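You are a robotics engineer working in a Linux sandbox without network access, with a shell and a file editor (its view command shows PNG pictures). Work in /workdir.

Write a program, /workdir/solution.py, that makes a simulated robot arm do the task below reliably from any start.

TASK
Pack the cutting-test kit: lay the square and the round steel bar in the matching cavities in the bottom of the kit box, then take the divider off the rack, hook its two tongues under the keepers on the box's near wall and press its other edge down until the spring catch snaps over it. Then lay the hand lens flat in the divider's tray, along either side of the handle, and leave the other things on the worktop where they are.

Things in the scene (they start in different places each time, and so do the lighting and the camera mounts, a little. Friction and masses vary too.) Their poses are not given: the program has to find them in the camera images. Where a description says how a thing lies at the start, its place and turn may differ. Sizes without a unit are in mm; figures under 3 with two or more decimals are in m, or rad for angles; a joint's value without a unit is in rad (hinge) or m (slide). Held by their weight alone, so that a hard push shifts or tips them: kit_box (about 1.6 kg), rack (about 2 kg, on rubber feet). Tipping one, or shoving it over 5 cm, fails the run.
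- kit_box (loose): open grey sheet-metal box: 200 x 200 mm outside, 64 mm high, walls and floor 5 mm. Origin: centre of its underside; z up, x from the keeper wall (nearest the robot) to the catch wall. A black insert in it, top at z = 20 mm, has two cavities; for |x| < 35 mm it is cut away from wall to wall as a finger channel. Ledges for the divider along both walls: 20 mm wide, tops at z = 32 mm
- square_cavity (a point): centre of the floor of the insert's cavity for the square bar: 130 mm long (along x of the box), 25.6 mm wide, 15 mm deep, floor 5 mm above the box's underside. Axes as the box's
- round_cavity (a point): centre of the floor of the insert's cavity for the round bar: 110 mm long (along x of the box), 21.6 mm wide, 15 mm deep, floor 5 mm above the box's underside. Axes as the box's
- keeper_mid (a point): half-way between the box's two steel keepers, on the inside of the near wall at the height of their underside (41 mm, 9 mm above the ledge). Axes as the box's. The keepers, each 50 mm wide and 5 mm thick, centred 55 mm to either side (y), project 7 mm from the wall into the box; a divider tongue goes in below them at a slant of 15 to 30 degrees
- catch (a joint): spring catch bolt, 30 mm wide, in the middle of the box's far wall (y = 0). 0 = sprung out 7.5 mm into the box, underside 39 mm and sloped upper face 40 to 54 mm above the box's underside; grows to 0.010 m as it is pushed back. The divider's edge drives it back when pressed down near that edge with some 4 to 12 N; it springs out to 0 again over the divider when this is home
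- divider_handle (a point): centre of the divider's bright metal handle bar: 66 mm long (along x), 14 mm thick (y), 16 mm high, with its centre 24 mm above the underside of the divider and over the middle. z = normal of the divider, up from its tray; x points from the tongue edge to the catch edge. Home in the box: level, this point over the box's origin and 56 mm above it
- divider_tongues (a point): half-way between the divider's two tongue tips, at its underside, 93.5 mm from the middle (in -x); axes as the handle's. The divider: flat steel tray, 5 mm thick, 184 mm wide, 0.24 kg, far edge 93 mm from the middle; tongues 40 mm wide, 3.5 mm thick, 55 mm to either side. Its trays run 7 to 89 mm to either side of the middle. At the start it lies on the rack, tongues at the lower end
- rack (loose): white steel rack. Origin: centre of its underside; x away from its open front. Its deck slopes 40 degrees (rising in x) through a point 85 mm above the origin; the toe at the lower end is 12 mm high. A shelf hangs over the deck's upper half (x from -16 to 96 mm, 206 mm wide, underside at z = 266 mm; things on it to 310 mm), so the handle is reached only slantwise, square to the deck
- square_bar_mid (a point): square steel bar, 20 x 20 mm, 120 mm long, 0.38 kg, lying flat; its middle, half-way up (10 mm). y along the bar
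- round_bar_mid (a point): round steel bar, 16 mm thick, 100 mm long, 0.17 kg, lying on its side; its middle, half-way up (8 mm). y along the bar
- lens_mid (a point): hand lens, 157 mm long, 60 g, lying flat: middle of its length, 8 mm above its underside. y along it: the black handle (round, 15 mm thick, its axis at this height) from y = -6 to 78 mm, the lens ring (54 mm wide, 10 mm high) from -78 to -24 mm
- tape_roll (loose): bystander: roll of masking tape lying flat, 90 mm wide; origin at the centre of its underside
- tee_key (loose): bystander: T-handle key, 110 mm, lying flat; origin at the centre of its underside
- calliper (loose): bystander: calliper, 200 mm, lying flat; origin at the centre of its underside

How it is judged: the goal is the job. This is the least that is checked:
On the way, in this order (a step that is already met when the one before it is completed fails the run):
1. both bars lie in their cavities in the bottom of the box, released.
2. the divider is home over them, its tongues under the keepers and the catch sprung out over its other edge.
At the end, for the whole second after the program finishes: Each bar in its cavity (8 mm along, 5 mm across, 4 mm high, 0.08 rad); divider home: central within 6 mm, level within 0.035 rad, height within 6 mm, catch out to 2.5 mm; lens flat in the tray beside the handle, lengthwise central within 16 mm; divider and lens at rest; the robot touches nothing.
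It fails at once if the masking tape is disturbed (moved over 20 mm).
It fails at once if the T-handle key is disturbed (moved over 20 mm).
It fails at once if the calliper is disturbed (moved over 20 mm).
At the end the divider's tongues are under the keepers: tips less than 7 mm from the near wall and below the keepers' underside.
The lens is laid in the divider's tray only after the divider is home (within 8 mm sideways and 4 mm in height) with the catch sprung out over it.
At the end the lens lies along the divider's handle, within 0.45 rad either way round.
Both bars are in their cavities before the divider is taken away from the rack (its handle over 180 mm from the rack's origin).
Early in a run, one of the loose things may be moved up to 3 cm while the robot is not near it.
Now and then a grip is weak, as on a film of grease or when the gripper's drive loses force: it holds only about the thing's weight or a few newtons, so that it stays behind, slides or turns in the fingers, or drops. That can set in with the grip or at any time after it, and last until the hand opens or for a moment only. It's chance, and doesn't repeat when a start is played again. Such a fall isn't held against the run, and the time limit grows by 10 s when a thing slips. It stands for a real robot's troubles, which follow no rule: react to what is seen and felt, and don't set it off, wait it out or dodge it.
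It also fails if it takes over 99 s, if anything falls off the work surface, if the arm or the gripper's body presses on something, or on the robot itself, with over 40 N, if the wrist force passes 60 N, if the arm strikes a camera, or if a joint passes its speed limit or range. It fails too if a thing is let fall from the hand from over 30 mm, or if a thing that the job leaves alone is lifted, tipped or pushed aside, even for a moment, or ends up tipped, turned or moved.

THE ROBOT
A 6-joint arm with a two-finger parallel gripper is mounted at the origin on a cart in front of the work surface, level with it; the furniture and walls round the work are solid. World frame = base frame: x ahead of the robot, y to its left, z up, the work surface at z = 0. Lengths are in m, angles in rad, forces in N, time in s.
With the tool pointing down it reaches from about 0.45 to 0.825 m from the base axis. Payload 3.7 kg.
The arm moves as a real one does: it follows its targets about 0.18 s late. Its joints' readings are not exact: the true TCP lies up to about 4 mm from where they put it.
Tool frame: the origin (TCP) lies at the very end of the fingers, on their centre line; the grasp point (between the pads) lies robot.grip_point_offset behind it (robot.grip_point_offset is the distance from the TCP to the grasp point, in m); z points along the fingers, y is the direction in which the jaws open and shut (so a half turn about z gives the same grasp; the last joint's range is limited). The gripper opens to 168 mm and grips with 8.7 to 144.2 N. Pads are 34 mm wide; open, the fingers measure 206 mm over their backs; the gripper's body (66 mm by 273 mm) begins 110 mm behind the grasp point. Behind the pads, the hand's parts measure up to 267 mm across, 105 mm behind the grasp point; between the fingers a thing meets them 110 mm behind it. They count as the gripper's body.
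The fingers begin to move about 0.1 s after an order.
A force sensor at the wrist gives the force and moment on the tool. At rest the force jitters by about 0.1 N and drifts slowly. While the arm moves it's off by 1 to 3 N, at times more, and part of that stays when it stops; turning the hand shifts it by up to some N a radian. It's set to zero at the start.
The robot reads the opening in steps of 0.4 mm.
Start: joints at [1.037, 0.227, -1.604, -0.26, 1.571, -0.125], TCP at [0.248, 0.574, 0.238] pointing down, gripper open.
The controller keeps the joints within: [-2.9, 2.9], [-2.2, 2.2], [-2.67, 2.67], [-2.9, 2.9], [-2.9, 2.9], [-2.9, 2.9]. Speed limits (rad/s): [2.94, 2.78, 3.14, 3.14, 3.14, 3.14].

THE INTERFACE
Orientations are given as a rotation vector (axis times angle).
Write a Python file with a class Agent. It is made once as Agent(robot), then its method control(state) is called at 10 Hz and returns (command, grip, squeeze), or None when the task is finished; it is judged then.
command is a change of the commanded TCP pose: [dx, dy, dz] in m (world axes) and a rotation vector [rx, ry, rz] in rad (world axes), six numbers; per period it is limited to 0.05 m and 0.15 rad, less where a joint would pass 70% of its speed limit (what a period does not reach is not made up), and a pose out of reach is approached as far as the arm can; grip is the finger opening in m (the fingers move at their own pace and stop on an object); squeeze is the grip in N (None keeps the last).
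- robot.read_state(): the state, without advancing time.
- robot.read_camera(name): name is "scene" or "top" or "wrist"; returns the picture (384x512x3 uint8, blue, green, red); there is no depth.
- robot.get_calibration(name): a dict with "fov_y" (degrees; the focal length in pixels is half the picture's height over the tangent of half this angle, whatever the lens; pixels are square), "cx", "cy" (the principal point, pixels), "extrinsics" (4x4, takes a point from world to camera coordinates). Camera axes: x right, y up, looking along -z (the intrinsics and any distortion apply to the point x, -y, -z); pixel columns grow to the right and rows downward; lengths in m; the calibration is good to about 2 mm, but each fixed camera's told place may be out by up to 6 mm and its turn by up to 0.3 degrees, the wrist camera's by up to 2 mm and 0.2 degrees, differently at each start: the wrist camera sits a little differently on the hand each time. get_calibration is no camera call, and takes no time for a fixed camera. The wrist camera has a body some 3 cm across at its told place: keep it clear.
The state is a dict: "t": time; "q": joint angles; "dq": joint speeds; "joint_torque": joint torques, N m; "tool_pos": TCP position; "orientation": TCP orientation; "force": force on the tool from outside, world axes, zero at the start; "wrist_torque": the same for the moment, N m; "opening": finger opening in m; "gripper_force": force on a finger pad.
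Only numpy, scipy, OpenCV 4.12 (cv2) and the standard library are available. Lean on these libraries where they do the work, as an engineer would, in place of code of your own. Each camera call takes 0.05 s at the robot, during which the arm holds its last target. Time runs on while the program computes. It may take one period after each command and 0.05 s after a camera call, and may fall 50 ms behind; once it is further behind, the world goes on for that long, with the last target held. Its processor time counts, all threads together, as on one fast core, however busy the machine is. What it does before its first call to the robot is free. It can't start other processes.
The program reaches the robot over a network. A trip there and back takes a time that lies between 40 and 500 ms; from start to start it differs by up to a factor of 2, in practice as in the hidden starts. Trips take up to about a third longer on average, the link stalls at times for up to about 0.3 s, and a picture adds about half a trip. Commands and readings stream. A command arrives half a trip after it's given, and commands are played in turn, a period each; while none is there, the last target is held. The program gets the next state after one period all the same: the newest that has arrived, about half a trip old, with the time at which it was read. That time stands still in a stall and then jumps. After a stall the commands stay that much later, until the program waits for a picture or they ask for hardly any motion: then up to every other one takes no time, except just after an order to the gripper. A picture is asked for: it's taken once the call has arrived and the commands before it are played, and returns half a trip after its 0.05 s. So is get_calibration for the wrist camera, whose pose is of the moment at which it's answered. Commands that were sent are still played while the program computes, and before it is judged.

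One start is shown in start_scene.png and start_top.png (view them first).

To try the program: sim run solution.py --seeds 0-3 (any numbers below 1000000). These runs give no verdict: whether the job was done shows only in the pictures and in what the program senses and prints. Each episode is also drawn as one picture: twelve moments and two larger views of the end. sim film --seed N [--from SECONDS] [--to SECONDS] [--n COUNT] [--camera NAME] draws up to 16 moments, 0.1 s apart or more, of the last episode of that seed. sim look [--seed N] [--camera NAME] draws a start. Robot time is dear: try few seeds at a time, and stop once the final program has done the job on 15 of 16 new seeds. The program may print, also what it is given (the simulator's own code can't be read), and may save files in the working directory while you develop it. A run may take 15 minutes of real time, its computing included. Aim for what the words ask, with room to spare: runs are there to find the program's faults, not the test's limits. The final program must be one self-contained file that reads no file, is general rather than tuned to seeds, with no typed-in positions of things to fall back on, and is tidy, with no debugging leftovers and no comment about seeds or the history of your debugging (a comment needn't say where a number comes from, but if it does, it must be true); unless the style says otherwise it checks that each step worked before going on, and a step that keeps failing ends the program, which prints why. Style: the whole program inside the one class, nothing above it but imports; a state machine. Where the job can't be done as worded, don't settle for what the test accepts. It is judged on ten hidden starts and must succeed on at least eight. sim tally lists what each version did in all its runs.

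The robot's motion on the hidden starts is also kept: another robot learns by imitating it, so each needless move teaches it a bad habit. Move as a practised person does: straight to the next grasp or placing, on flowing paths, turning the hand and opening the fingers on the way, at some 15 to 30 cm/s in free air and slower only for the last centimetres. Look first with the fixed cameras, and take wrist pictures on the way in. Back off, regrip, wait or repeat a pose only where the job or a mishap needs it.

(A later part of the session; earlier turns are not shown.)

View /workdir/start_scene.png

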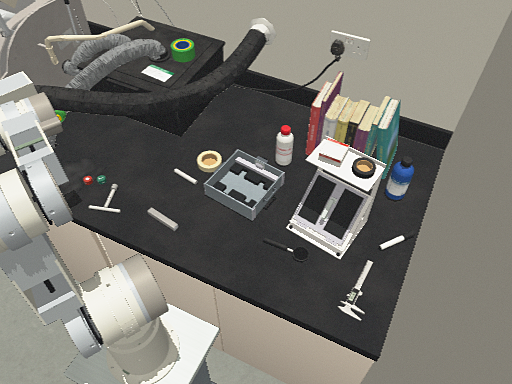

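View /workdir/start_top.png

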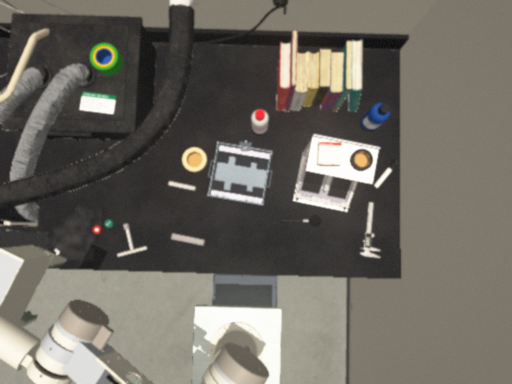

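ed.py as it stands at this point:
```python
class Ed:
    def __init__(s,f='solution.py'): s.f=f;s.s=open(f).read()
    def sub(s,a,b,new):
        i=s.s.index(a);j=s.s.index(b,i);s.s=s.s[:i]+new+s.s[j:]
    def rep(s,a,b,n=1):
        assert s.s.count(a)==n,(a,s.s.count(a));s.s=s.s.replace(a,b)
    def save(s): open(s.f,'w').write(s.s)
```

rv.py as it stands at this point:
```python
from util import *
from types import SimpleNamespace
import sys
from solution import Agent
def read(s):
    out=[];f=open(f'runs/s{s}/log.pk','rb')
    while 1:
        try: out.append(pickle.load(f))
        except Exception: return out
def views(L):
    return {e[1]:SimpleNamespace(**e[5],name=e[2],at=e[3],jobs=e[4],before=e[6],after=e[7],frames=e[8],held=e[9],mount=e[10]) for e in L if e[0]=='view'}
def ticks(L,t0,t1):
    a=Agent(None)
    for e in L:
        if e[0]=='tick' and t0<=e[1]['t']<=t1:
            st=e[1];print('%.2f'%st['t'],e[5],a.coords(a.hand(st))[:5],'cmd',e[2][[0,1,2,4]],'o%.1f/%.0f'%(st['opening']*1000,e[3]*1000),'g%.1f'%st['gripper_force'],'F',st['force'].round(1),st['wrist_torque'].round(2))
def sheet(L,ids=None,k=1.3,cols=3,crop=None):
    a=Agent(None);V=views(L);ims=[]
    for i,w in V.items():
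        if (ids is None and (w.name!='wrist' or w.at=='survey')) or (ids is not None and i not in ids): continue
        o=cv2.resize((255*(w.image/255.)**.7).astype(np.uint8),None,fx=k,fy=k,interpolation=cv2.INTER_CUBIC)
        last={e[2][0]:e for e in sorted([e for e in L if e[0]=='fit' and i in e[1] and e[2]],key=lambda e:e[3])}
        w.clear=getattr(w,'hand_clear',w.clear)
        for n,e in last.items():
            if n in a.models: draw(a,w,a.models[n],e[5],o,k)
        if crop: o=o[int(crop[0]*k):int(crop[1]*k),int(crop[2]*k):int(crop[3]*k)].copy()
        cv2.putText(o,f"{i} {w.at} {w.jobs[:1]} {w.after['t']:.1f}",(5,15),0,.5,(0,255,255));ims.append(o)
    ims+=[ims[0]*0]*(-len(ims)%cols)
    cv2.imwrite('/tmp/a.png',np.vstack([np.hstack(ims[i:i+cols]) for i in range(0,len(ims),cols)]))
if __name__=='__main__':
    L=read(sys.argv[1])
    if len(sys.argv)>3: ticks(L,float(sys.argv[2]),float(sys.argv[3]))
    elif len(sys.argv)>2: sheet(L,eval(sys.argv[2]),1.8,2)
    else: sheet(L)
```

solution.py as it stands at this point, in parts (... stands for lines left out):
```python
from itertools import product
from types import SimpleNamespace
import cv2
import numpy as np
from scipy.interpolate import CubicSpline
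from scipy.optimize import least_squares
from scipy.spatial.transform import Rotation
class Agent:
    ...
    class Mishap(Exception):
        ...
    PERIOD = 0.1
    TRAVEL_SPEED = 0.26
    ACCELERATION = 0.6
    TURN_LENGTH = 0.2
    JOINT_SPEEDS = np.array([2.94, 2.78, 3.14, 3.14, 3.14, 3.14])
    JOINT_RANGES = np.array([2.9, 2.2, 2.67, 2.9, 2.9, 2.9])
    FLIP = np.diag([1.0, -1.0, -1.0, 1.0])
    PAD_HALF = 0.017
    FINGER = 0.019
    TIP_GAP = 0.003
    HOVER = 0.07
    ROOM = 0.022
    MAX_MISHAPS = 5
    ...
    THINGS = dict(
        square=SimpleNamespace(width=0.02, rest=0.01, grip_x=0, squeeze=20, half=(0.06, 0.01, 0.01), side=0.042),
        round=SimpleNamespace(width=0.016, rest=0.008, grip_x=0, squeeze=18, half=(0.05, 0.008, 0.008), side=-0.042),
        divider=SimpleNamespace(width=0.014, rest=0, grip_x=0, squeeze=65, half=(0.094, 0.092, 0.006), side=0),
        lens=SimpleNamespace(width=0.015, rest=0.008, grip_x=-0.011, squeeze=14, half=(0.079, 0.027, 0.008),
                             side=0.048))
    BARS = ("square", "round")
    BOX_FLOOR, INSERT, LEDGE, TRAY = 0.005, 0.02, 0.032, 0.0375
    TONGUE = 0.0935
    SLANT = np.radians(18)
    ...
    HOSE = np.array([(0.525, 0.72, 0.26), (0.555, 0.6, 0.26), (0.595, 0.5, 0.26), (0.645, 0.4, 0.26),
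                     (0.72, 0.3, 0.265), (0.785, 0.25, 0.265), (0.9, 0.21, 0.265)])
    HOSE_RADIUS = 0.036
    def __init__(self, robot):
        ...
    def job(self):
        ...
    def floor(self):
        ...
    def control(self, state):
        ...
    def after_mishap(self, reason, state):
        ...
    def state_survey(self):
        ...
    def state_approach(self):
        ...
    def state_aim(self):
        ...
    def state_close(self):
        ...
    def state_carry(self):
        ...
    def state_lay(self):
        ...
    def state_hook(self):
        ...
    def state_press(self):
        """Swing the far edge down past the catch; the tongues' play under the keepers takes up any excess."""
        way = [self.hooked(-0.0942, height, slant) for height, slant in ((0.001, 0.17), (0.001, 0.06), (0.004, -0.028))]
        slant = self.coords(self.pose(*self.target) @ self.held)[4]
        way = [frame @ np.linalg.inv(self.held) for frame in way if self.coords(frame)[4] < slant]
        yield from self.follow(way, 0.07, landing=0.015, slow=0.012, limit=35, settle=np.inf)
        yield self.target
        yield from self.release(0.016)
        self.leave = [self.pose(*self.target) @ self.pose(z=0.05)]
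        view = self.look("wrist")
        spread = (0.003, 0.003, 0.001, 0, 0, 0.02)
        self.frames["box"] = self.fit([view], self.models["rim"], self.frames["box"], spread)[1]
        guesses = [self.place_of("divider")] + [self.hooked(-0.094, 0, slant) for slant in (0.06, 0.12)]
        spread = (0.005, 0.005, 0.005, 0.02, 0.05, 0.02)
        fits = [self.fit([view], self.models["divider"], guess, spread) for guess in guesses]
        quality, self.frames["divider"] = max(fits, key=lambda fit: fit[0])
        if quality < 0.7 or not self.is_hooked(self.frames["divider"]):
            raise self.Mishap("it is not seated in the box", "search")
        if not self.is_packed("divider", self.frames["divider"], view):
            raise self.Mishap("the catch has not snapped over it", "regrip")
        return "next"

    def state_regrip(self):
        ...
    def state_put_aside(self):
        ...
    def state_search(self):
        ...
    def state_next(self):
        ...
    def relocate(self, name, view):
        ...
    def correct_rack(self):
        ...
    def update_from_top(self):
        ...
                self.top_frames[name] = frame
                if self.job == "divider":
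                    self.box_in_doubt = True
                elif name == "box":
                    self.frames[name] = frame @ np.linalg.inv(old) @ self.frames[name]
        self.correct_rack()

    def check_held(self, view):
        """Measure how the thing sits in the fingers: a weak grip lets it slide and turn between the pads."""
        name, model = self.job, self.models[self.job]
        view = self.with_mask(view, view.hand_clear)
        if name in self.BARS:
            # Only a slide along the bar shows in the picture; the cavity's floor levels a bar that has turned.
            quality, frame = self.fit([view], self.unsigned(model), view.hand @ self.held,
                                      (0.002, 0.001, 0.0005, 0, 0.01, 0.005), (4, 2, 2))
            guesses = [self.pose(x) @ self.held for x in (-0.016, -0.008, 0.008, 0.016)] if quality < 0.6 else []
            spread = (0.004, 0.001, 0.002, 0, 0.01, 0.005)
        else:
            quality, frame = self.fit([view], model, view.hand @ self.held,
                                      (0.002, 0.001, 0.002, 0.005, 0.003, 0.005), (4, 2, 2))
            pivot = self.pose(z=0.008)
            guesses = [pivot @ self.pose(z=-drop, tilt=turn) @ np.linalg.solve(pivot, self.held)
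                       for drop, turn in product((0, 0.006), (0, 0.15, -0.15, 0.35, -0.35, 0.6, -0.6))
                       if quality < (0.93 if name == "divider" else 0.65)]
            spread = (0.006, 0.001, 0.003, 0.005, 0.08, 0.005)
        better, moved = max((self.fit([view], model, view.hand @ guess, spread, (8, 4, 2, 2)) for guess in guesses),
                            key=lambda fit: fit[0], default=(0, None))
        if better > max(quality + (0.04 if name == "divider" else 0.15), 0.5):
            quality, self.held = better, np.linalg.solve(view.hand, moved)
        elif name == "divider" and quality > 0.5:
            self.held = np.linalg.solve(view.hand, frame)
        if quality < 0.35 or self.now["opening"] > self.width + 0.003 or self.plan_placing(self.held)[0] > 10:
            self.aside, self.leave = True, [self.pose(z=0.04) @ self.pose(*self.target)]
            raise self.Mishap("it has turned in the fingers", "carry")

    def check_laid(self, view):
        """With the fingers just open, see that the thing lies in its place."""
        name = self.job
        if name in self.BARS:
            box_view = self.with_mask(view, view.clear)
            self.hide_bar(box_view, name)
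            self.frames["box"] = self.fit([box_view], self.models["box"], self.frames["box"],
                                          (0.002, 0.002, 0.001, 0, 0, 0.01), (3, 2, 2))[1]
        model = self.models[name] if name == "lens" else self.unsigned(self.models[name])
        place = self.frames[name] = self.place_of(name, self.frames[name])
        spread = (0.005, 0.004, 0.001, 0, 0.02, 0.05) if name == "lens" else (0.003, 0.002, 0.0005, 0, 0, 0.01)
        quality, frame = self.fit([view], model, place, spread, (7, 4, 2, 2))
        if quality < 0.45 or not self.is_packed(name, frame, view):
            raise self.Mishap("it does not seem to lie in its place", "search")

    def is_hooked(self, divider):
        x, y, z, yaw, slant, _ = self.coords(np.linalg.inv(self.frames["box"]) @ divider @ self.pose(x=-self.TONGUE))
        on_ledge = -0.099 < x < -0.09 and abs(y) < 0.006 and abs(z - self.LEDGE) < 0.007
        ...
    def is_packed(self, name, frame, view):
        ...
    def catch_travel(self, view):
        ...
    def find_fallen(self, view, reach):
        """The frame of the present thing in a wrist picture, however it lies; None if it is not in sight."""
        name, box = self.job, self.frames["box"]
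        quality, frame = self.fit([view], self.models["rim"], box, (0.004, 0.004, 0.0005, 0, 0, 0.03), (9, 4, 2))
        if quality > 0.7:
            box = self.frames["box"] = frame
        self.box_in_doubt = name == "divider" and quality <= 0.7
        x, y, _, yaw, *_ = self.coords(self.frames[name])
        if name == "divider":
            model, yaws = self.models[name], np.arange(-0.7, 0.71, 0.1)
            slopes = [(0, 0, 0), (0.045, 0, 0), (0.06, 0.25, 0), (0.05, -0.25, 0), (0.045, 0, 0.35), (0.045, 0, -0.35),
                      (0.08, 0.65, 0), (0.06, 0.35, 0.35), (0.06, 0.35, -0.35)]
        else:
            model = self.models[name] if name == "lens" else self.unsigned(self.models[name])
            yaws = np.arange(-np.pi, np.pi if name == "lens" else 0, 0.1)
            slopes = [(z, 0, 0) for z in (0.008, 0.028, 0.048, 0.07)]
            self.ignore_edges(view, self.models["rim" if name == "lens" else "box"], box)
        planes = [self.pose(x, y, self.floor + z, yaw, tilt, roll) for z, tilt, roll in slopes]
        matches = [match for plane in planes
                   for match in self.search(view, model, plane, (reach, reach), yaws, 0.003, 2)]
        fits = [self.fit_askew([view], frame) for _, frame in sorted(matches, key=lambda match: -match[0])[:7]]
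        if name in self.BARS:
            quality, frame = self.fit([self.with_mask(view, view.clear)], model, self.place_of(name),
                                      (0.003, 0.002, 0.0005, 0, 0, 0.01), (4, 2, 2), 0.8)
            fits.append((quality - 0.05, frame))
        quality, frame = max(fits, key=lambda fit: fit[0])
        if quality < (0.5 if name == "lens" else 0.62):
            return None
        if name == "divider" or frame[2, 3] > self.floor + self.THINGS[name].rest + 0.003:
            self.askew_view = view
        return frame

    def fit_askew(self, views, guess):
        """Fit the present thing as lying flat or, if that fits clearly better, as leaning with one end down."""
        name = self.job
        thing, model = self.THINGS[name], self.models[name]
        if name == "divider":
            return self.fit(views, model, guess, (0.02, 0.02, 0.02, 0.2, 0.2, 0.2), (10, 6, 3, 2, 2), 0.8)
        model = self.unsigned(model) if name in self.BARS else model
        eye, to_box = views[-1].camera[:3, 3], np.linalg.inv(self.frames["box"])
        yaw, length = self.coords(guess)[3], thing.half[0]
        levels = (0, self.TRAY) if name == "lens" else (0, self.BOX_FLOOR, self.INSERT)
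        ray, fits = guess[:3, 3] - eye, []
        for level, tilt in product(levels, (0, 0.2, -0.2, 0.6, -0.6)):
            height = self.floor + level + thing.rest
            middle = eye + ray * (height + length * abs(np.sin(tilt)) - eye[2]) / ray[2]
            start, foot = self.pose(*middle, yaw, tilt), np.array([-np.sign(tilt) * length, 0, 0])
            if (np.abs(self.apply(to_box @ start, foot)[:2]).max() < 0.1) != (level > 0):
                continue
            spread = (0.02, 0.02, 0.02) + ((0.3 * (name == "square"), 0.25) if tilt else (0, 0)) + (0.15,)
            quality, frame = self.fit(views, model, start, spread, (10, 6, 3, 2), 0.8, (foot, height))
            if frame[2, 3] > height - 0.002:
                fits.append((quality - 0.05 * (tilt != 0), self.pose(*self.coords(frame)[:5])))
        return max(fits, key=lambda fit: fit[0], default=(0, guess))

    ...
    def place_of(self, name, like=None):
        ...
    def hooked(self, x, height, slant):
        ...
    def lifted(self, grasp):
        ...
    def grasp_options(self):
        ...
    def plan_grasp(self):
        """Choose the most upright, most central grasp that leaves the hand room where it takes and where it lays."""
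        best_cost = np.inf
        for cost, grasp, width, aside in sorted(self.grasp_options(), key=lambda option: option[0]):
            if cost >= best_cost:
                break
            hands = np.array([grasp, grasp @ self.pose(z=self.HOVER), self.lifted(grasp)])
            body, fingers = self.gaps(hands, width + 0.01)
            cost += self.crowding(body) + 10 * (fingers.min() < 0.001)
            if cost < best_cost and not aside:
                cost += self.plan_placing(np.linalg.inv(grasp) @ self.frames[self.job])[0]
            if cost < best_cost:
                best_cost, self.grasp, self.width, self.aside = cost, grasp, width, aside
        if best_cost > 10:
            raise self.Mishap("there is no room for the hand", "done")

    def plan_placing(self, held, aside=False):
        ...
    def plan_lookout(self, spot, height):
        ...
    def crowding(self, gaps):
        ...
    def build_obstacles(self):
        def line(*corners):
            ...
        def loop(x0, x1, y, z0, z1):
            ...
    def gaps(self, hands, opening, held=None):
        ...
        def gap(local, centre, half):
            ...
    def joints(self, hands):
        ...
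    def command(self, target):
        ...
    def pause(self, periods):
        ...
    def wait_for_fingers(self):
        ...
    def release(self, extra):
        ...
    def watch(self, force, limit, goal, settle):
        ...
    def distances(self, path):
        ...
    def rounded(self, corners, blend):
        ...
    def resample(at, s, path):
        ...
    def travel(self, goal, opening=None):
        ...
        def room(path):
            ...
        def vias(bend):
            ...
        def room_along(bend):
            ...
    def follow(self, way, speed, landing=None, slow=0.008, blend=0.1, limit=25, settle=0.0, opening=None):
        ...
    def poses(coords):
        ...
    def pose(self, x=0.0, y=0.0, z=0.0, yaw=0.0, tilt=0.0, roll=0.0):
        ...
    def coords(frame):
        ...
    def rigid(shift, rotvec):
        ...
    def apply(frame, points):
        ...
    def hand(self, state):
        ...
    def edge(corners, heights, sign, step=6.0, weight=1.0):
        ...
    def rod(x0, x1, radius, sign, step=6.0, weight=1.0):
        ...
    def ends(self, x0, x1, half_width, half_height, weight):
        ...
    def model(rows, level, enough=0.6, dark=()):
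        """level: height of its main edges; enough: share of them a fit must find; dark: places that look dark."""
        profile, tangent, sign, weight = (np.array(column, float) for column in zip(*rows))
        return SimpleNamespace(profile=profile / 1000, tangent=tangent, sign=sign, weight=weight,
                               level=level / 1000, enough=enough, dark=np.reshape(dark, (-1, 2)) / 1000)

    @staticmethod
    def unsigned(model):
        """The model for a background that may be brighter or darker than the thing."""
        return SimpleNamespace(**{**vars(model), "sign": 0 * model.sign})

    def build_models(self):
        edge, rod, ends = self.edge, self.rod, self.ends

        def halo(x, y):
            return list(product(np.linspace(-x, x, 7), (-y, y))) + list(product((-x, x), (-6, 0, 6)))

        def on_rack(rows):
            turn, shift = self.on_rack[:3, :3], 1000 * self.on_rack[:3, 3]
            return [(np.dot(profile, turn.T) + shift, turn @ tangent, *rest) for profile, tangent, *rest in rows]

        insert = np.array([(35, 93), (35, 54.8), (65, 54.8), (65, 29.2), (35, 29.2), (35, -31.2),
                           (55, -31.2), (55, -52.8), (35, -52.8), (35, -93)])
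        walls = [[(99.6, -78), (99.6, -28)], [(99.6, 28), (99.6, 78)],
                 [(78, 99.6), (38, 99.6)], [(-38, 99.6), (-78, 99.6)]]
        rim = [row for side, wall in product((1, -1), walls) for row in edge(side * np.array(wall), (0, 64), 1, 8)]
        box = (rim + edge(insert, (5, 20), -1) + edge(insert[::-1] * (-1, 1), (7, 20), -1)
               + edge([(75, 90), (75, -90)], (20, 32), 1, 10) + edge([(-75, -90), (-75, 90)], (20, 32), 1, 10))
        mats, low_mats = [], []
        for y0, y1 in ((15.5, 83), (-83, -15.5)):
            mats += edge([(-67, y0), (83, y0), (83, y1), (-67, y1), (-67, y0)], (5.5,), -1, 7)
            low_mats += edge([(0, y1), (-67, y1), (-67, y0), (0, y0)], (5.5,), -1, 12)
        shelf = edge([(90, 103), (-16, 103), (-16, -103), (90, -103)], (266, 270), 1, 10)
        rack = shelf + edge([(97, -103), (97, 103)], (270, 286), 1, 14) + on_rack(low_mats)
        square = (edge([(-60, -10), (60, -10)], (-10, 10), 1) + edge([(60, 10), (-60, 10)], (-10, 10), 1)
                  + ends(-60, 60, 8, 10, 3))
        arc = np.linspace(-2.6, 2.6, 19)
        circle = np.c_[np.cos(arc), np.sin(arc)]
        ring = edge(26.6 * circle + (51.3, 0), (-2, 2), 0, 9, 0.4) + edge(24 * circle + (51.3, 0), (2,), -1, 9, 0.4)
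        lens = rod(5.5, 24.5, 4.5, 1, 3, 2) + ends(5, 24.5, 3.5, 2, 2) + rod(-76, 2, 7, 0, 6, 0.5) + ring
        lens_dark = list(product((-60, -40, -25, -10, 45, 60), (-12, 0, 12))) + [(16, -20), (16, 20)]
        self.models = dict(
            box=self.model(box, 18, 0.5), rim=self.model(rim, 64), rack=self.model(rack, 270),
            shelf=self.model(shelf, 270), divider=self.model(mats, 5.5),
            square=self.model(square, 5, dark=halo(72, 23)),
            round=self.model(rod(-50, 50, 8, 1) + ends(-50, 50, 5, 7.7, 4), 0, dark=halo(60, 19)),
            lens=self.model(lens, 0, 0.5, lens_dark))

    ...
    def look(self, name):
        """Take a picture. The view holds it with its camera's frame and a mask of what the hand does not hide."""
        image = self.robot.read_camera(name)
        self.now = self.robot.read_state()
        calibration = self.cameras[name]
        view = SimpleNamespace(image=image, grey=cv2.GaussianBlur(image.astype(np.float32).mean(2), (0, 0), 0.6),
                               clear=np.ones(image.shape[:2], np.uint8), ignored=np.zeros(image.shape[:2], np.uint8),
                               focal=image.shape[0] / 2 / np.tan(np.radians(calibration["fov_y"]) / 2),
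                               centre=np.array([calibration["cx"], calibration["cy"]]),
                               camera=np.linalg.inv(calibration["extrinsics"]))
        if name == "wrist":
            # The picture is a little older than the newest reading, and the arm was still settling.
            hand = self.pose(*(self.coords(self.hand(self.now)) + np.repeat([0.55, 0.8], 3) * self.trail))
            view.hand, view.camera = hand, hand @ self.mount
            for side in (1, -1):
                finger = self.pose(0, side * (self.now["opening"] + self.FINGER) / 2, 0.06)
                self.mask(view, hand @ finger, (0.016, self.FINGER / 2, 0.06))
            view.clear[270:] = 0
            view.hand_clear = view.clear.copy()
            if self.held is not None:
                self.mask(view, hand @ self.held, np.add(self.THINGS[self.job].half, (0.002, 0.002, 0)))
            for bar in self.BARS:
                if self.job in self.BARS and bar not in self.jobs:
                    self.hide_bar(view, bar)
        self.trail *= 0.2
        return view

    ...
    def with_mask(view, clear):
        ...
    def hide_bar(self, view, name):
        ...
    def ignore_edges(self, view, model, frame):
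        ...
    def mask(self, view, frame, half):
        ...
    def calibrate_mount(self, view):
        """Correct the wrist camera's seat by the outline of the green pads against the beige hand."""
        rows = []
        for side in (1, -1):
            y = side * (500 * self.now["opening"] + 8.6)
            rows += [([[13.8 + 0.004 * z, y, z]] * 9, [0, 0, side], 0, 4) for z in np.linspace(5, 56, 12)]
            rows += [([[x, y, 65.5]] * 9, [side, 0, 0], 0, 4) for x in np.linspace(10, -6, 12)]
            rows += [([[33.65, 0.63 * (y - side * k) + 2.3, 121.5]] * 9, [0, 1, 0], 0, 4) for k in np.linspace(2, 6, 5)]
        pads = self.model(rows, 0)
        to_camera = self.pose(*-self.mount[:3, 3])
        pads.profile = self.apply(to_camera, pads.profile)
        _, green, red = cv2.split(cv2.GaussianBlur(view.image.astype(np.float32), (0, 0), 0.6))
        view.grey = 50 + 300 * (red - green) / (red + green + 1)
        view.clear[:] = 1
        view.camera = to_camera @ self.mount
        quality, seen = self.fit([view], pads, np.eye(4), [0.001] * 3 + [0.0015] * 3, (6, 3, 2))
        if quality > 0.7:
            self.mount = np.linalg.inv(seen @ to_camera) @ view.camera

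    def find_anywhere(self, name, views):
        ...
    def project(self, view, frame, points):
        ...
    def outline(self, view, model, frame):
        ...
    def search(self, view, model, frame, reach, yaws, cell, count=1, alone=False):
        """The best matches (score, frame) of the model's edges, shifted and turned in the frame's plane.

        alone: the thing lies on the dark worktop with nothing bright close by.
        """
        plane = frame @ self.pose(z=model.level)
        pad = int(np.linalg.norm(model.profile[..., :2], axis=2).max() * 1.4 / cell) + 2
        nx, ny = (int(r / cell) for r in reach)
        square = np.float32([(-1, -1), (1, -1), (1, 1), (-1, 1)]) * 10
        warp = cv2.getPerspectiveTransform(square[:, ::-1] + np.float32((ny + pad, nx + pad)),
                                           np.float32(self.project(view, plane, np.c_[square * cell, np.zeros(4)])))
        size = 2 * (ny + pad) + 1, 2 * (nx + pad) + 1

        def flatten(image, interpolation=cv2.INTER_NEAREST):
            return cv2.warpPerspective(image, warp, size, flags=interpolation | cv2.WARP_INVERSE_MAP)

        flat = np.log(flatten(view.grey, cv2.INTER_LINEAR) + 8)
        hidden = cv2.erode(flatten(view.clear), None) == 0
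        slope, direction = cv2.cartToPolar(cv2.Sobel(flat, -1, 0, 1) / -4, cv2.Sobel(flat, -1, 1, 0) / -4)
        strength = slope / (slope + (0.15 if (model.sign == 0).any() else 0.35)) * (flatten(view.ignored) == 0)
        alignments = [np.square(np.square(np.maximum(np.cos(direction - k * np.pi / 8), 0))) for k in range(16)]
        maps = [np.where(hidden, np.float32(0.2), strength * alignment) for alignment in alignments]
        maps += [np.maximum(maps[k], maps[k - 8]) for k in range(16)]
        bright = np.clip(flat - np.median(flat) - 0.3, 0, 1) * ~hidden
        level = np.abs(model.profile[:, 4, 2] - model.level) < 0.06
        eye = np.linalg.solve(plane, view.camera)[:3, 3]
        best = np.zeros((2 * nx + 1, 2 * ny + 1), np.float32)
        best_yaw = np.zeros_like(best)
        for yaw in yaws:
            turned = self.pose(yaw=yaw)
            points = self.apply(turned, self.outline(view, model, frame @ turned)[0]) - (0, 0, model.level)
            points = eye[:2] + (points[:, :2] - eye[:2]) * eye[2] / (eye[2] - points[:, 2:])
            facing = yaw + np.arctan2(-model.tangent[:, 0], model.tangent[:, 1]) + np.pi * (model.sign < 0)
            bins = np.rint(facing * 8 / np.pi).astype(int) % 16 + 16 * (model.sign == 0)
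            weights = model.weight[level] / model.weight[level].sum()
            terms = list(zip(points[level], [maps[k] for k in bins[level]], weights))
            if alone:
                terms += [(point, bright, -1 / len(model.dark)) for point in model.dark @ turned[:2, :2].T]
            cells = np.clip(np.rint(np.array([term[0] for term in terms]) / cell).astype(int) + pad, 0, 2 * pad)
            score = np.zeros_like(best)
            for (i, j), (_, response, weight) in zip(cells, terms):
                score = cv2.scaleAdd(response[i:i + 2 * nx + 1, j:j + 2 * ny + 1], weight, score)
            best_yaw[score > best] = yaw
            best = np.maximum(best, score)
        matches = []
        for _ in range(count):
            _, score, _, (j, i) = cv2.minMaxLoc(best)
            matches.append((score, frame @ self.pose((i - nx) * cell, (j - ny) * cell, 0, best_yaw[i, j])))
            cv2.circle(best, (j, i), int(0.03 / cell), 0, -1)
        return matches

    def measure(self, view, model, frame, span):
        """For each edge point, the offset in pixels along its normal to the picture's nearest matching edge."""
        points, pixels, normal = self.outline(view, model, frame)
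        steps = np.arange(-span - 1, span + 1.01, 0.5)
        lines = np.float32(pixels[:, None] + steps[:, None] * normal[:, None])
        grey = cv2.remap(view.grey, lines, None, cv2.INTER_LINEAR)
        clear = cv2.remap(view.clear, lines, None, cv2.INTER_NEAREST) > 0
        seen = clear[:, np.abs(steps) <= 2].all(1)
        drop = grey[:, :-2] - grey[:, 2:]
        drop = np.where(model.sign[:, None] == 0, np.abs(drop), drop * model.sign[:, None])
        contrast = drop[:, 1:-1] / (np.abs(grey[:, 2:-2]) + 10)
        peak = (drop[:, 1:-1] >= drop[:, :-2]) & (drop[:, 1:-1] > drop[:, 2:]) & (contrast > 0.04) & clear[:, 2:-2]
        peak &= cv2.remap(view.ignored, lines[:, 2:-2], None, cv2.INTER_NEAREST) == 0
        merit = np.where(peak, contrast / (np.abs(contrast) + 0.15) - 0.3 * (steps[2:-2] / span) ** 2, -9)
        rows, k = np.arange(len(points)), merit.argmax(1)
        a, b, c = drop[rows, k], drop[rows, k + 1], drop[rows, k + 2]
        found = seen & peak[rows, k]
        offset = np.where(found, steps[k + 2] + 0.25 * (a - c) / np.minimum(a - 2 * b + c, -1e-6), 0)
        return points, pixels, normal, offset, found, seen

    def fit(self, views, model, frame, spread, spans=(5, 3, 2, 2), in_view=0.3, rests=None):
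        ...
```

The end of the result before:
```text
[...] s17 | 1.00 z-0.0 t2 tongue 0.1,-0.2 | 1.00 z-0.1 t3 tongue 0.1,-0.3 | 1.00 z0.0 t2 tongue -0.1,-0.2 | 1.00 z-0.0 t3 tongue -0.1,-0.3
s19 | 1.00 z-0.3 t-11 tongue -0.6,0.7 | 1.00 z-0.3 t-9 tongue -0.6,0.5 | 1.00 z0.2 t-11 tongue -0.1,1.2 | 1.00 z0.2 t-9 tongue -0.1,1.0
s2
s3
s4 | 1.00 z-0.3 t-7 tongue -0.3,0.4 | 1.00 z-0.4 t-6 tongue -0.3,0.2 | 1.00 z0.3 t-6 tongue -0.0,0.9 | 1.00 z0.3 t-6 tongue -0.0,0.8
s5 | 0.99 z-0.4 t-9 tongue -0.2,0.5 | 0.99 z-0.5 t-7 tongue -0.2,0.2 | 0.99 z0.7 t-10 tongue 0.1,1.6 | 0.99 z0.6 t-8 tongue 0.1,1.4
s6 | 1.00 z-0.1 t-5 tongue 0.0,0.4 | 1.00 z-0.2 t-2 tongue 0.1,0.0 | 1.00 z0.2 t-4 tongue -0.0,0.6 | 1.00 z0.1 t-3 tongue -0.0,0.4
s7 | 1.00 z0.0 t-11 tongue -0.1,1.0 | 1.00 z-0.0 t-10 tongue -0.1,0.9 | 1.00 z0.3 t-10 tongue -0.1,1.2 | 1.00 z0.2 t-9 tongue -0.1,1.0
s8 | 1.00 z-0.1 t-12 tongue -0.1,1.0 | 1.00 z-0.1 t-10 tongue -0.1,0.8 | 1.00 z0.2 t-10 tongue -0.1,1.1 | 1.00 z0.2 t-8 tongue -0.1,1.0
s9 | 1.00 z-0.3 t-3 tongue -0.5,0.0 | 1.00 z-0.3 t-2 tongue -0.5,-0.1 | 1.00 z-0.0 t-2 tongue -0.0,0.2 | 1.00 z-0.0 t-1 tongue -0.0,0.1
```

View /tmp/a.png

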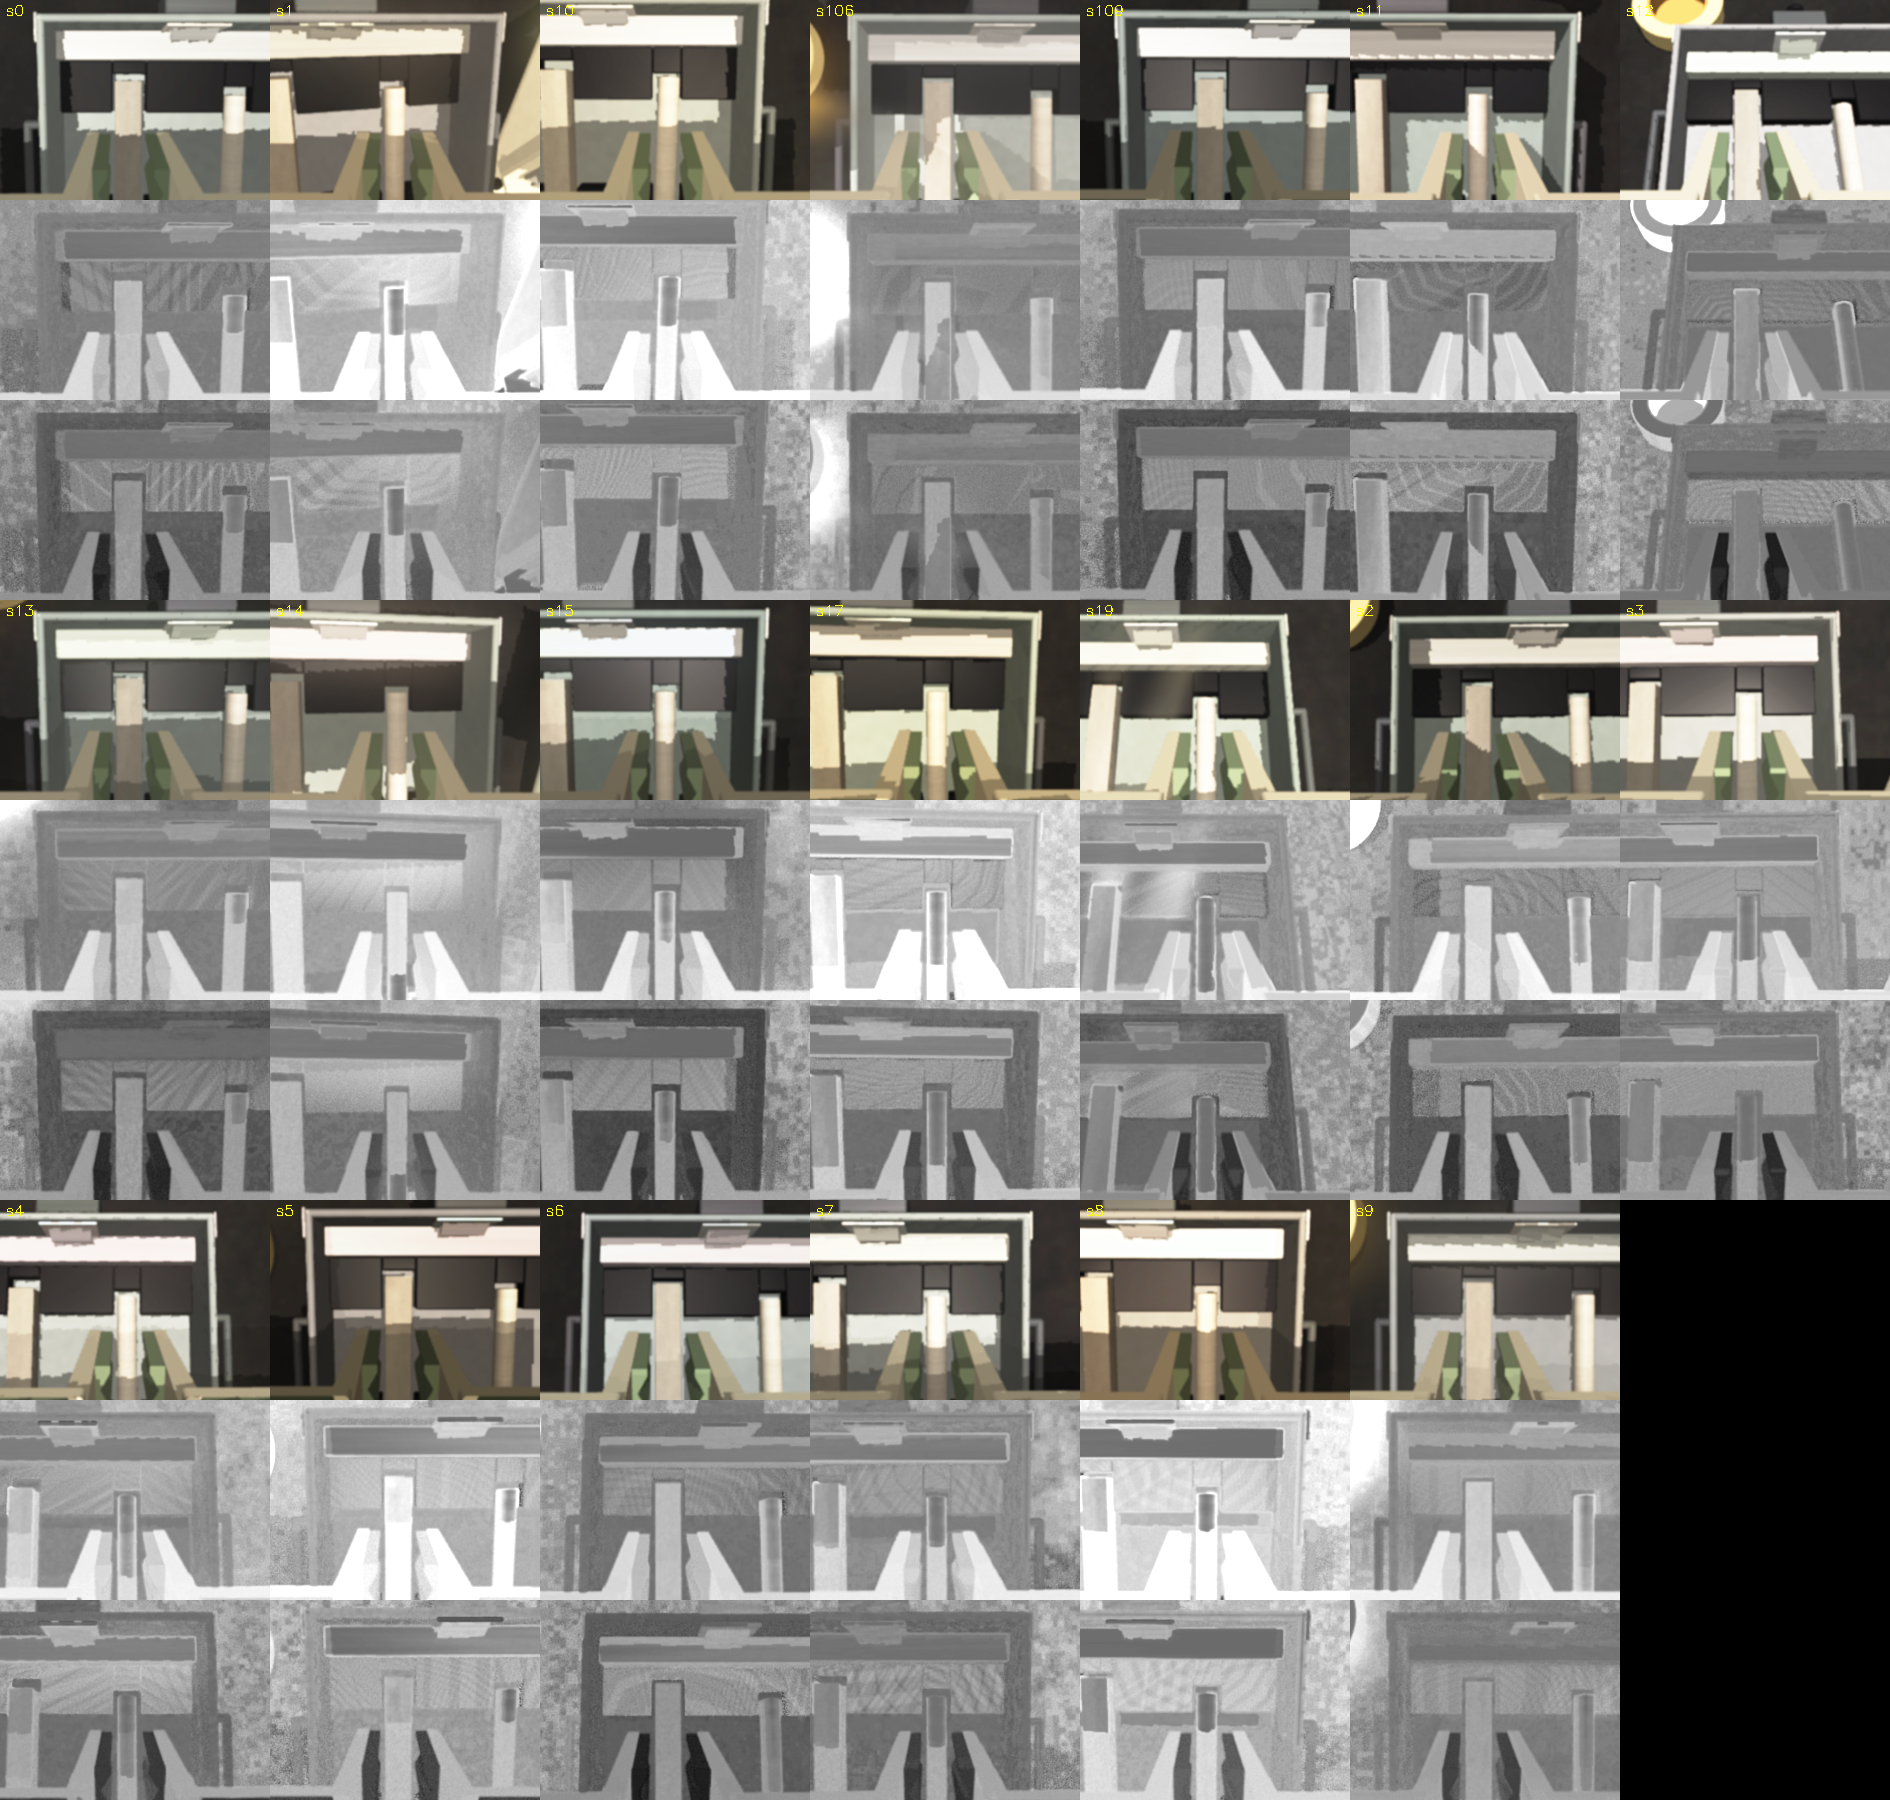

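```bash
cd /workdir && cat > t12.py <<'P'
from rv import *
import os
a=Agent(None);D=[]
for d in sorted(os.listdir('runs')):
    if d[1:] in('1','2','3'): continue
    L=read(d[1:]);V=views(L)
    for e in L:
        if e[0]=='fit' and e[2] and e[2][0] in('box','rim') and e[3]>.9 and V[e[1][0]].name=='wrist':
            w=V[e[1][0]];w.ignored=0*w.clear;D.append((w,e[5]))
print(len(D))
def off(rows):
    m=a.model(rows,0);o=[]
    for w,f in D:
        p,px,n,of,fo,se=a.measure(w,m,f,4);dist=np.linalg.norm((f@np.r_[p[0],1])[:3]-w.camera[:3,3])
        if fo.mean()>.5:o.append(np.median(of[fo])*dist/w.focal*1000)
    return '%d %.2f+-%.2f'%(len(o),np.median(o),np.std(o))
for z in (54,56,58,60,62,64):
    print(z,'far',off(a.edge([(118,9),(118,22)],(z,),1,3)+a.edge([(118,-22),(118,-9)],(z,),1,3)),
      'L',off(a.edge([(117,22),(104,22)],(z,),1,3)),'R',off(a.edge([(104,-22),(117,-22)],(z,),1,3)))
P
python3 t12.py
```

```text
78
54 far 77 -0.90+-0.94 L 77 -0.34+-1.24 R 77 0.65+-1.26
56 far 77 -1.35+-0.74 L 77 -0.45+-0.88 R 77 0.36+-0.90
58 far 76 -1.77+-0.65 L 77 -0.63+-0.52 R 77 0.01+-0.54
60 far 63 -2.10+-0.59 L 77 -0.67+-0.27 R 77 -0.38+-0.21
62 far 45 -2.44+-0.75 L 77 -0.84+-0.43 R 77 -0.68+-0.34
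64 far 34 -2.97+-0.68 L 77 -1.01+-0.79 R 77 -0.97+-0.70
```

```bash
cd /workdir && cp solution.py v3.py && python3 - <<'P'
from ed import Ed
e=Ed();R=e.rep
# colour
e.sub('''        return SimpleNamespace(profile=profile / 1000''','''    def build_models''','''        return SimpleNamespace(profile=profile / 1000, tangent=tangent, sign=sign, weight=weight, tint=0,
                               level=level / 1000, enough=enough, dark=np.reshape(dark, (-1, 2)) / 1000)

    def anywhere(self, name):
        """A thing's model for any background. A bar can be as bright as the box's floor, but it is redder."""
        model = self.models[name]
        return SimpleNamespace(**{**vars(model), "sign": 0 * model.sign, "tint": 3}) if name in self.BARS else model

''')
R('''        view = SimpleNamespace(image=image, grey=cv2.GaussianBlur(image.astype(np.float32).mean(2), (0, 0), 0.6),
''','''        blue, green, red = cv2.split(cv2.GaussianBlur(image.astype(np.float32), (0, 0), 0.6))
        view = SimpleNamespace(image=image, grey=(blue + green + red) / 3, redness=red - green,
''')
R('''        drop = np.where(model.sign[:, None] == 0, np.abs(drop), drop * model.sign[:, None])
''','''        redness = model.tint * cv2.remap(view.redness, lines, None, cv2.INTER_LINEAR)
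        either_way = np.hypot(drop, redness[:, :-2] - redness[:, 2:])
        drop = np.where(model.sign[:, None] == 0, either_way, drop * model.sign[:, None])
''')
R("flat = np.log(flatten(view.grey, cv2.INTER_LINEAR) + 8)","flat = np.log(np.maximum(flatten(view.grey + model.tint * view.redness, cv2.INTER_LINEAR), 0) + 8)")
R('''        model = self.models[name] if name == "lens" else self.unsigned(self.models[name])
        place =''','''        place =''')
R("quality, frame = self.fit([view], model, place, spread, (7, 4, 2, 2))","quality, frame = self.fit([view], self.anywhere(name), place, spread, (7, 4, 2, 2))")
R('''        thing, model = self.THINGS[name], self.models[name]
        if name == "divider":
            return self.fit''','''        thing, model = self.THINGS[name], self.anywhere(name)
        if name == "divider":
            return self.fit''')
R('''        model = self.unsigned(model) if name in self.BARS else model
''','')
R("if frame[2, 3] > height - 0.002:","if frame[2, 3] > height - 0.002 and abs(frame[2, 0]) < 0.8:")
e.sub('''        name, box = self.job, self.frames["box"]
        quality, frame = self.fit([view], self.models["rim"]''','''            slopes = [(0, 0, 0), (0.045''','''        name, model = self.job, self.anywhere(self.job)
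        self.box_in_doubt = not self.track_box(view) and name == "divider"
        x, y, _, yaw, *_ = self.coords(self.frames[name])
        if name == "divider":
            yaws = np.arange(-0.7, 0.71, 0.1)
''')
R('''            model = self.models[name] if name == "lens" else self.unsigned(self.models[name])
''','')
R('''            self.ignore_edges(view, self.models["rim" if name == "lens" else "box"], box)
''','''            for part in ("rim",) if name == "lens" else ("box", "ledges"):
                self.ignore_edges(view, self.models[part], self.frames["box"])
''')
# held
e.sub('''        if name in self.BARS:
            # Only a slide''','''        better, moved = max(''','''        if name in self.BARS:
            # Only a slide along the bar shows in the picture; the cavity's floor levels a bar that has turned.
            quality, frame = self.fit([view], self.anywhere(name), view.hand @ self.held,
                                      (0.002, 0.001, 0.0005, 0, 0.01, 0.005), (4, 2, 2))
            guesses = [self.pose(x) @ self.held for x in (-0.016, -0.008, 0.008, 0.016)] if quality < 0.6 else []
            spread = (0.004, 0.001, 0.002, 0, 0.01, 0.005)
        else:
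            # The divider is wide enough for even a slight turn to show, and a slight turn makes its tongues miss.
            spread = (0.003, 0.001, 0.003, 0.005, 0.05 if name == "divider" else 0.003, 0.005)
            quality, frame = self.fit([view], model, view.hand @ self.held, spread, (5, 3, 2, 2))
            pivot = self.pose(z=0.008)
            guesses = [pivot @ self.pose(z=-drop, tilt=turn) @ np.linalg.solve(pivot, self.held)
                       for drop, turn in product((0, 0.006), (0, 0.15, -0.15, 0.35, -0.35, 0.6, -0.6))
                       if quality < (0.93 if name == "divider" else 0.65)]
            spread = (0.006, 0.001, 0.003, 0.005, 0.08, 0.005)
''')
# box tracking
R('''    def check_held(self, view):''','''    def track_box(self, view):
        """Measure the box by its outside alone, allowing for a push by the divider; False if it is not made out."""
        fits = [self.fit([view], self.models["rim"], self.frames["box"] @ self.pose(x),
                         (0.003, 0.003, 0.0005, 0, 0, 0.02), (6, 3, 2)) for x in (0, -0.005, -0.01)]
        quality, frame = max(fits, key=lambda fit: round(fit[0], 1))
        if quality > 0.6:
            self.frames["box"] = frame
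        return quality > 0.6

    def check_held(self, view):''')
R('''        spread = (0.003, 0.003, 0.001, 0, 0, 0.02)
        self.frames["box"] = self.fit([view], self.models["rim"], self.frames["box"], spread)[1]
''','''        self.track_box(view)
''')
R('''        self.models = dict(
            box=self.model(box, 18, 0.5), rim=self.model(rim, 64), rack=self.model(rack, 270),
            shelf=self.model(shelf, 270), divider=self.model(mats, 5.5),
''','''        housing = (edge([(103, -21.5), (115.7, -21.5), (115.7, -9)], (40, 60), 1, 3, 2)
                   + edge([(115.7, 9), (115.7, 21.5), (103, 21.5)], (40, 60), 1, 3, 2))
        ledges = [row for x in (-95, 95) for row in edge([(x, -90), (x, 90)], (32,), 0)]
        self.models = dict(
            box=self.model(box, 18, 0.5), rim=self.model(rim + housing, 64), ledges=self.model(ledges, 32),
            rack=self.model(rack, 270), shelf=self.model(shelf, 270), divider=self.model(mats, 5.5),
''')
R('''        _, green, red = cv2.split(cv2.GaussianBlur(view.image.astype(np.float32), (0, 0), 0.6))
        view.grey = 50 + 300 * (red - green) / (red + green + 1)
''','''        _, green, red = cv2.split(cv2.GaussianBlur(view.image.astype(np.float32), (0, 0), 0.6))
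        view.grey = 50 + 300 * view.redness / (red + green + 1)
''')
R('''            raise self.Mishap("there is no room for the hand", "done")''','''            raise self.Mishap("there is no room for the hand", "search" if self.askew_view else "done")''')
e.save()
s=open('rv.py').read()
s=s.replace("def views(L):\n    return {","def views(L):\n    V=views0(L)\n    for w in V.values():\n        I=cv2.GaussianBlur(w.image.astype(np.float32),(0,0),.6);w.redness=I[...,2]-I[...,1]\n        if not hasattr(w,'ignored'): w.ignored=0*w.clear\n    return V\ndef views0(L):\n    return {")
open('rv.py','w').write(s)
P
grep -n "unsigned" solution.py; cat > t13.py <<'P'
from rv import *
import os
a=Agent(None)
for d in sorted(os.listdir('runs')):
    if d[1:] in('1','2','3'): continue
    L=read(d[1:]);V=views(L);out=d
    rim=[e for e in L if e[0]=='fit' and e[2]==['rim'] and e[6]=='press']
    H=[w for w in V.values() if w.at=='hook']
    if rim and H:
      ref=rim[-1][5]
      for w in (H[-1],V[rim[-1][1][0]]):
        out+=' || '
        for x in (0,.005,.009):
            a.frames['box']=w.frames['box']@a.pose(x);ok=a.track_box(w)
            q=a.fit([w],a.models['rim'],a.frames['box'],(0,)*6,(2,))[0]
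            out+='%d %.2f %s '%(ok,q,(a.coords(np.linalg.solve(ref,a.frames['box']))[:4]*1000).round(1 if x==0 else 0)[:4 if x==0 else 1])
    print(out)
print()
for d in sorted(os.listdir('runs')):
    if d[1:] in('1','2','3'): continue
    L=read(d[1:]);V=views(L);out=d
    seen=set()
    for e in L:
        if e[0]=='fit' and e[2] and e[2][0] in a.BARS and e[6]=='lay' and e[1][0] not in seen:
            w=V[e[1][0]];seen.add(e[1][0]);n=e[2][0]
            if w.held is not None: q,f=a.fit([a.with_mask(w,w.hand_clear)],a.anywhere(n),e[4],(0.002, 0.001, 0.0005, 0, 0.01, 0.005), (4, 2, 2))
            else: q,f=a.fit([w],a.anywhere(n),e[4],(0.003, 0.002, 0.0005, 0, 0, 0.01),(7,4,2,2))
            c=a.coords(np.linalg.solve(e[4],f))*1000
            out+=' | %s %.2f>%.2f %.1f %.1f'%('H' if w.held is not None else 'L',e[3],q,c[0],c[1])
    print(out)
P
python3 t13.py
```

```text
s0 || 1 1.00 [-0.5  0.1 -0.1 -0.3] 1 1.00 [-1.] 1 1.00 [-1.]  || 1 0.81 [-0.1 -0.1 -0.2 -1.4] 1 0.81 [-0.] 1 0.81 [0.] 
s10 || 1 1.00 [-0.3  0.4 -0.5 -1.9] 1 1.00 [-0.] 1 1.00 [-0.]  || 1 0.85 [-0.2  0.1 -0.4 -2.4] 1 0.85 [-0.] 1 0.85 [-0.] 
s106 || 1 1.00 [-0.1 -0.4 -0.3  3.7] 1 1.00 [-0.] 1 1.00 [-0.]  || 1 0.81 [-0.2  0.  -0.2 -2.5] 1 0.81 [-0.] 1 0.81 [-0.] 
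s109
s11 || 1 1.00 [-0.2  0.1  0.2  0.4] 1 1.00 [-0.] 1 1.00 [-0.]  || 1 0.85 [-0.1 -0.1 -0.   0.7] 1 0.85 [-0.] 1 0.85 [-0.] 
s12 || 1 1.00 [ 0.  -0.1 -0.6  2.7] 1 1.00 [0.] 1 1.00 [0.]  || 1 0.81 [-0.  -0.2 -0.3 -0.6] 1 0.81 [-0.] 1 0.81 [-0.] 
s13 || 1 1.00 [-0.5  0.2  0.2 -1.6] 1 1.00 [-0.] 1 1.00 [-0.]  || 1 0.78 [-0.1 -0.   0.  -1.3] 1 0.78 [-0.] 1 0.74 [-0.] 
s14 || 1 1.00 [-1.   0.  -0.1  0.3] 1 1.00 [-1.] 1 1.00 [-1.]  || 1 0.74 [-0.2  0.  -0.2 -1.5] 1 0.74 [-0.] 1 0.74 [-0.] 
s15 || 1 1.00 [ 0.1  0.1  0.5 -1.1] 1 1.00 [0.] 1 1.00 [0.]  || 1 0.81 [ 0.3 -0.1  0.5 -0.9] 1 0.81 [0.] 1 0.81 [0.] 
s17 || 1 1.00 [-0.5  0.   0.1 -2. ] 1 1.00 [-1.] 1 1.00 [-0.]  || 1 0.85 [-0.1 -0.   0.  -1. ] 1 0.85 [-0.] 1 0.85 [-0.] 
s19 || 1 0.97 [ 0.5 -0.4 -1.5  4.1] 1 0.97 [1.] 1 0.97 [1.]  || 1 0.74 [-0.1 -0.3 -1.2  0.6] 1 0.74 [-0.] 1 0.74 [-0.] 
s4 || 1 0.97 [ 1.1  0.3 -0.2 -2.6] 1 0.97 [1.] 1 0.97 [1.]  || 1 0.85 [ 0.2 -0.   0.1 -1.3] 1 0.85 [0.] 1 0.85 [0.] 
s5 || 1 1.00 [ 0.3 -0.   0.2 -1. ] 1 1.00 [0.] 1 1.00 [0.]  || 1 0.81 [ 0.1 -0.1  0.4 -1.8] 1 0.81 [0.] 1 0.78 [0.] 
s6 || 1 1.00 [ 0.1 -0.2 -0.6  1.4] 1 1.00 [0.] 1 1.00 [0.]  || 1 0.72 [ 0.3 -0.5 -0.4  1. ] 1 0.72 [0.] 1 0.72 [0.] 
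s7 || 1 1.00 [-0.3 -0.   0.4  0.5] 1 1.00 [-0.] 1 1.00 [-0.]  || 1 0.85 [ 0.2  0.   0.3 -0.8] 1 0.85 [0.] 1 0.81 [0.] 
s8 || 1 1.00 [-0.1  0.1  0.1 -1. ] 1 1.00 [-0.] 1 1.00 [-0.]  || 1 0.81 [ 0.2  0.   0.3 -1.9] 1 0.81 [0.] 1 0.78 [0.] 
s9 || 1 1.00 [ 0.3  0.   0.4 -1.5] 1 1.00 [0.] 1 1.00 [0.]  || 1 0.81 [ 0.2 -0.   0.5 -1.8] 1 0.81 [0.] 1 0.81 [0.] 

s0 | H 1.00>1.00 0.7 0.0 | L 0.82>0.93 -4.5 -0.2 | H 0.85>1.00 -0.2 0.1 | L 0.60>0.96 4.3 0.5
s10 | H 0.56>1.00 0.1 -0.1 | L 0.80>0.96 -3.9 -0.4 | H 0.42>0.29 0.0 -0.2 | L 0.73>0.80 4.4 -0.1
s106 | H 0.83>0.96 -2.4 0.3 | L 0.65>0.93 -4.3 -0.7 | H 0.96>1.00 -0.4 0.1 | L 0.58>0.79 3.2 0.4
s109 | H 0.65>1.00 -1.2 0.0 | L 0.62>0.93 -4.3 -0.1 | H 0.89>1.00 -0.4 0.0 | L 0.44>0.84 -4.2 -0.1
s11 | H 0.30>0.30 -0.0 -0.4 | L 0.95>0.98 -1.1 0.7 | H 0.95>1.00 0.2 -0.1 | L 0.61>0.92 1.3 -0.5
s12 | H 0.71>0.80 3.0 0.1 | L 0.68>0.57 4.3 0.2 | H 0.85>1.00 -0.6 0.1 | L 0.70>0.70 -1.7 -0.6
s13 | H 0.68>0.77 -1.0 -0.1 | L 0.87>0.97 2.1 0.1 | H 0.83>1.00 -1.0 -0.1 | L 0.53>0.95 -0.4 -0.4
s14 | H 0.59>0.86 1.9 0.1 | L 0.47>0.91 -1.6 0.2 | H 0.95>1.00 -0.0 -0.0 | L 0.78>0.93 -0.3 -0.3
s15 | H 0.90>0.90 -1.9 0.1 | L 0.98>0.98 -3.7 -1.0 | H 0.77>1.00 0.7 0.1 | L 0.68>0.85 -4.0 -0.9
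s17 | H 0.70>1.00 -1.2 -0.1 | L 0.48>0.89 0.5 0.1 | H 1.00>1.00 -0.2 -0.1 | L 0.78>0.93 2.2 -0.1
s19 | H 0.89>1.00 -0.7 -0.1 | L 0.84>0.98 1.5 0.2 | H 1.00>1.00 -0.5 -0.1 | L 0.82>0.84 -0.5 0.1
s4 | H 0.30>0.44 0.0 0.1 | L 0.54>0.83 3.2 -0.0 | H 0.87>1.00 -0.1 0.1 | L 0.71>0.97 -2.6 0.3
s5 | H 0.83>0.87 -0.9 0.1 | L 0.67>0.64 4.6 0.6 | H 0.67>0.67 -0.4 0.0 | L 0.89>0.96 -4.1 -0.6
s6 | H 0.78>0.87 2.0 0.1 | L 0.62>0.90 -2.9 -0.0 | H 0.96>1.00 0.5 0.0 | L 0.61>0.93 -1.4 -0.6
s7 | H 1.00>1.00 -0.6 0.2 | L 0.67>0.91 3.9 0.2 | H 0.95>1.00 -0.2 0.1 | L 0.68>0.80 -3.5 -0.0
s8 | H 0.78>0.78 0.1 -0.1 | L 0.89>0.89 4.4 -0.4 | H 1.00>0.95 -1.6 -0.2 | L 0.68>0.70 4.3 -0.4
s9 | H 0.80>0.80 -0.6 0.1 | L 0.89>0.61 0.9 0.5 | H 0.96>1.00 -0.6 -0.0 | L 0.63>0.88 0.8 0.2
```

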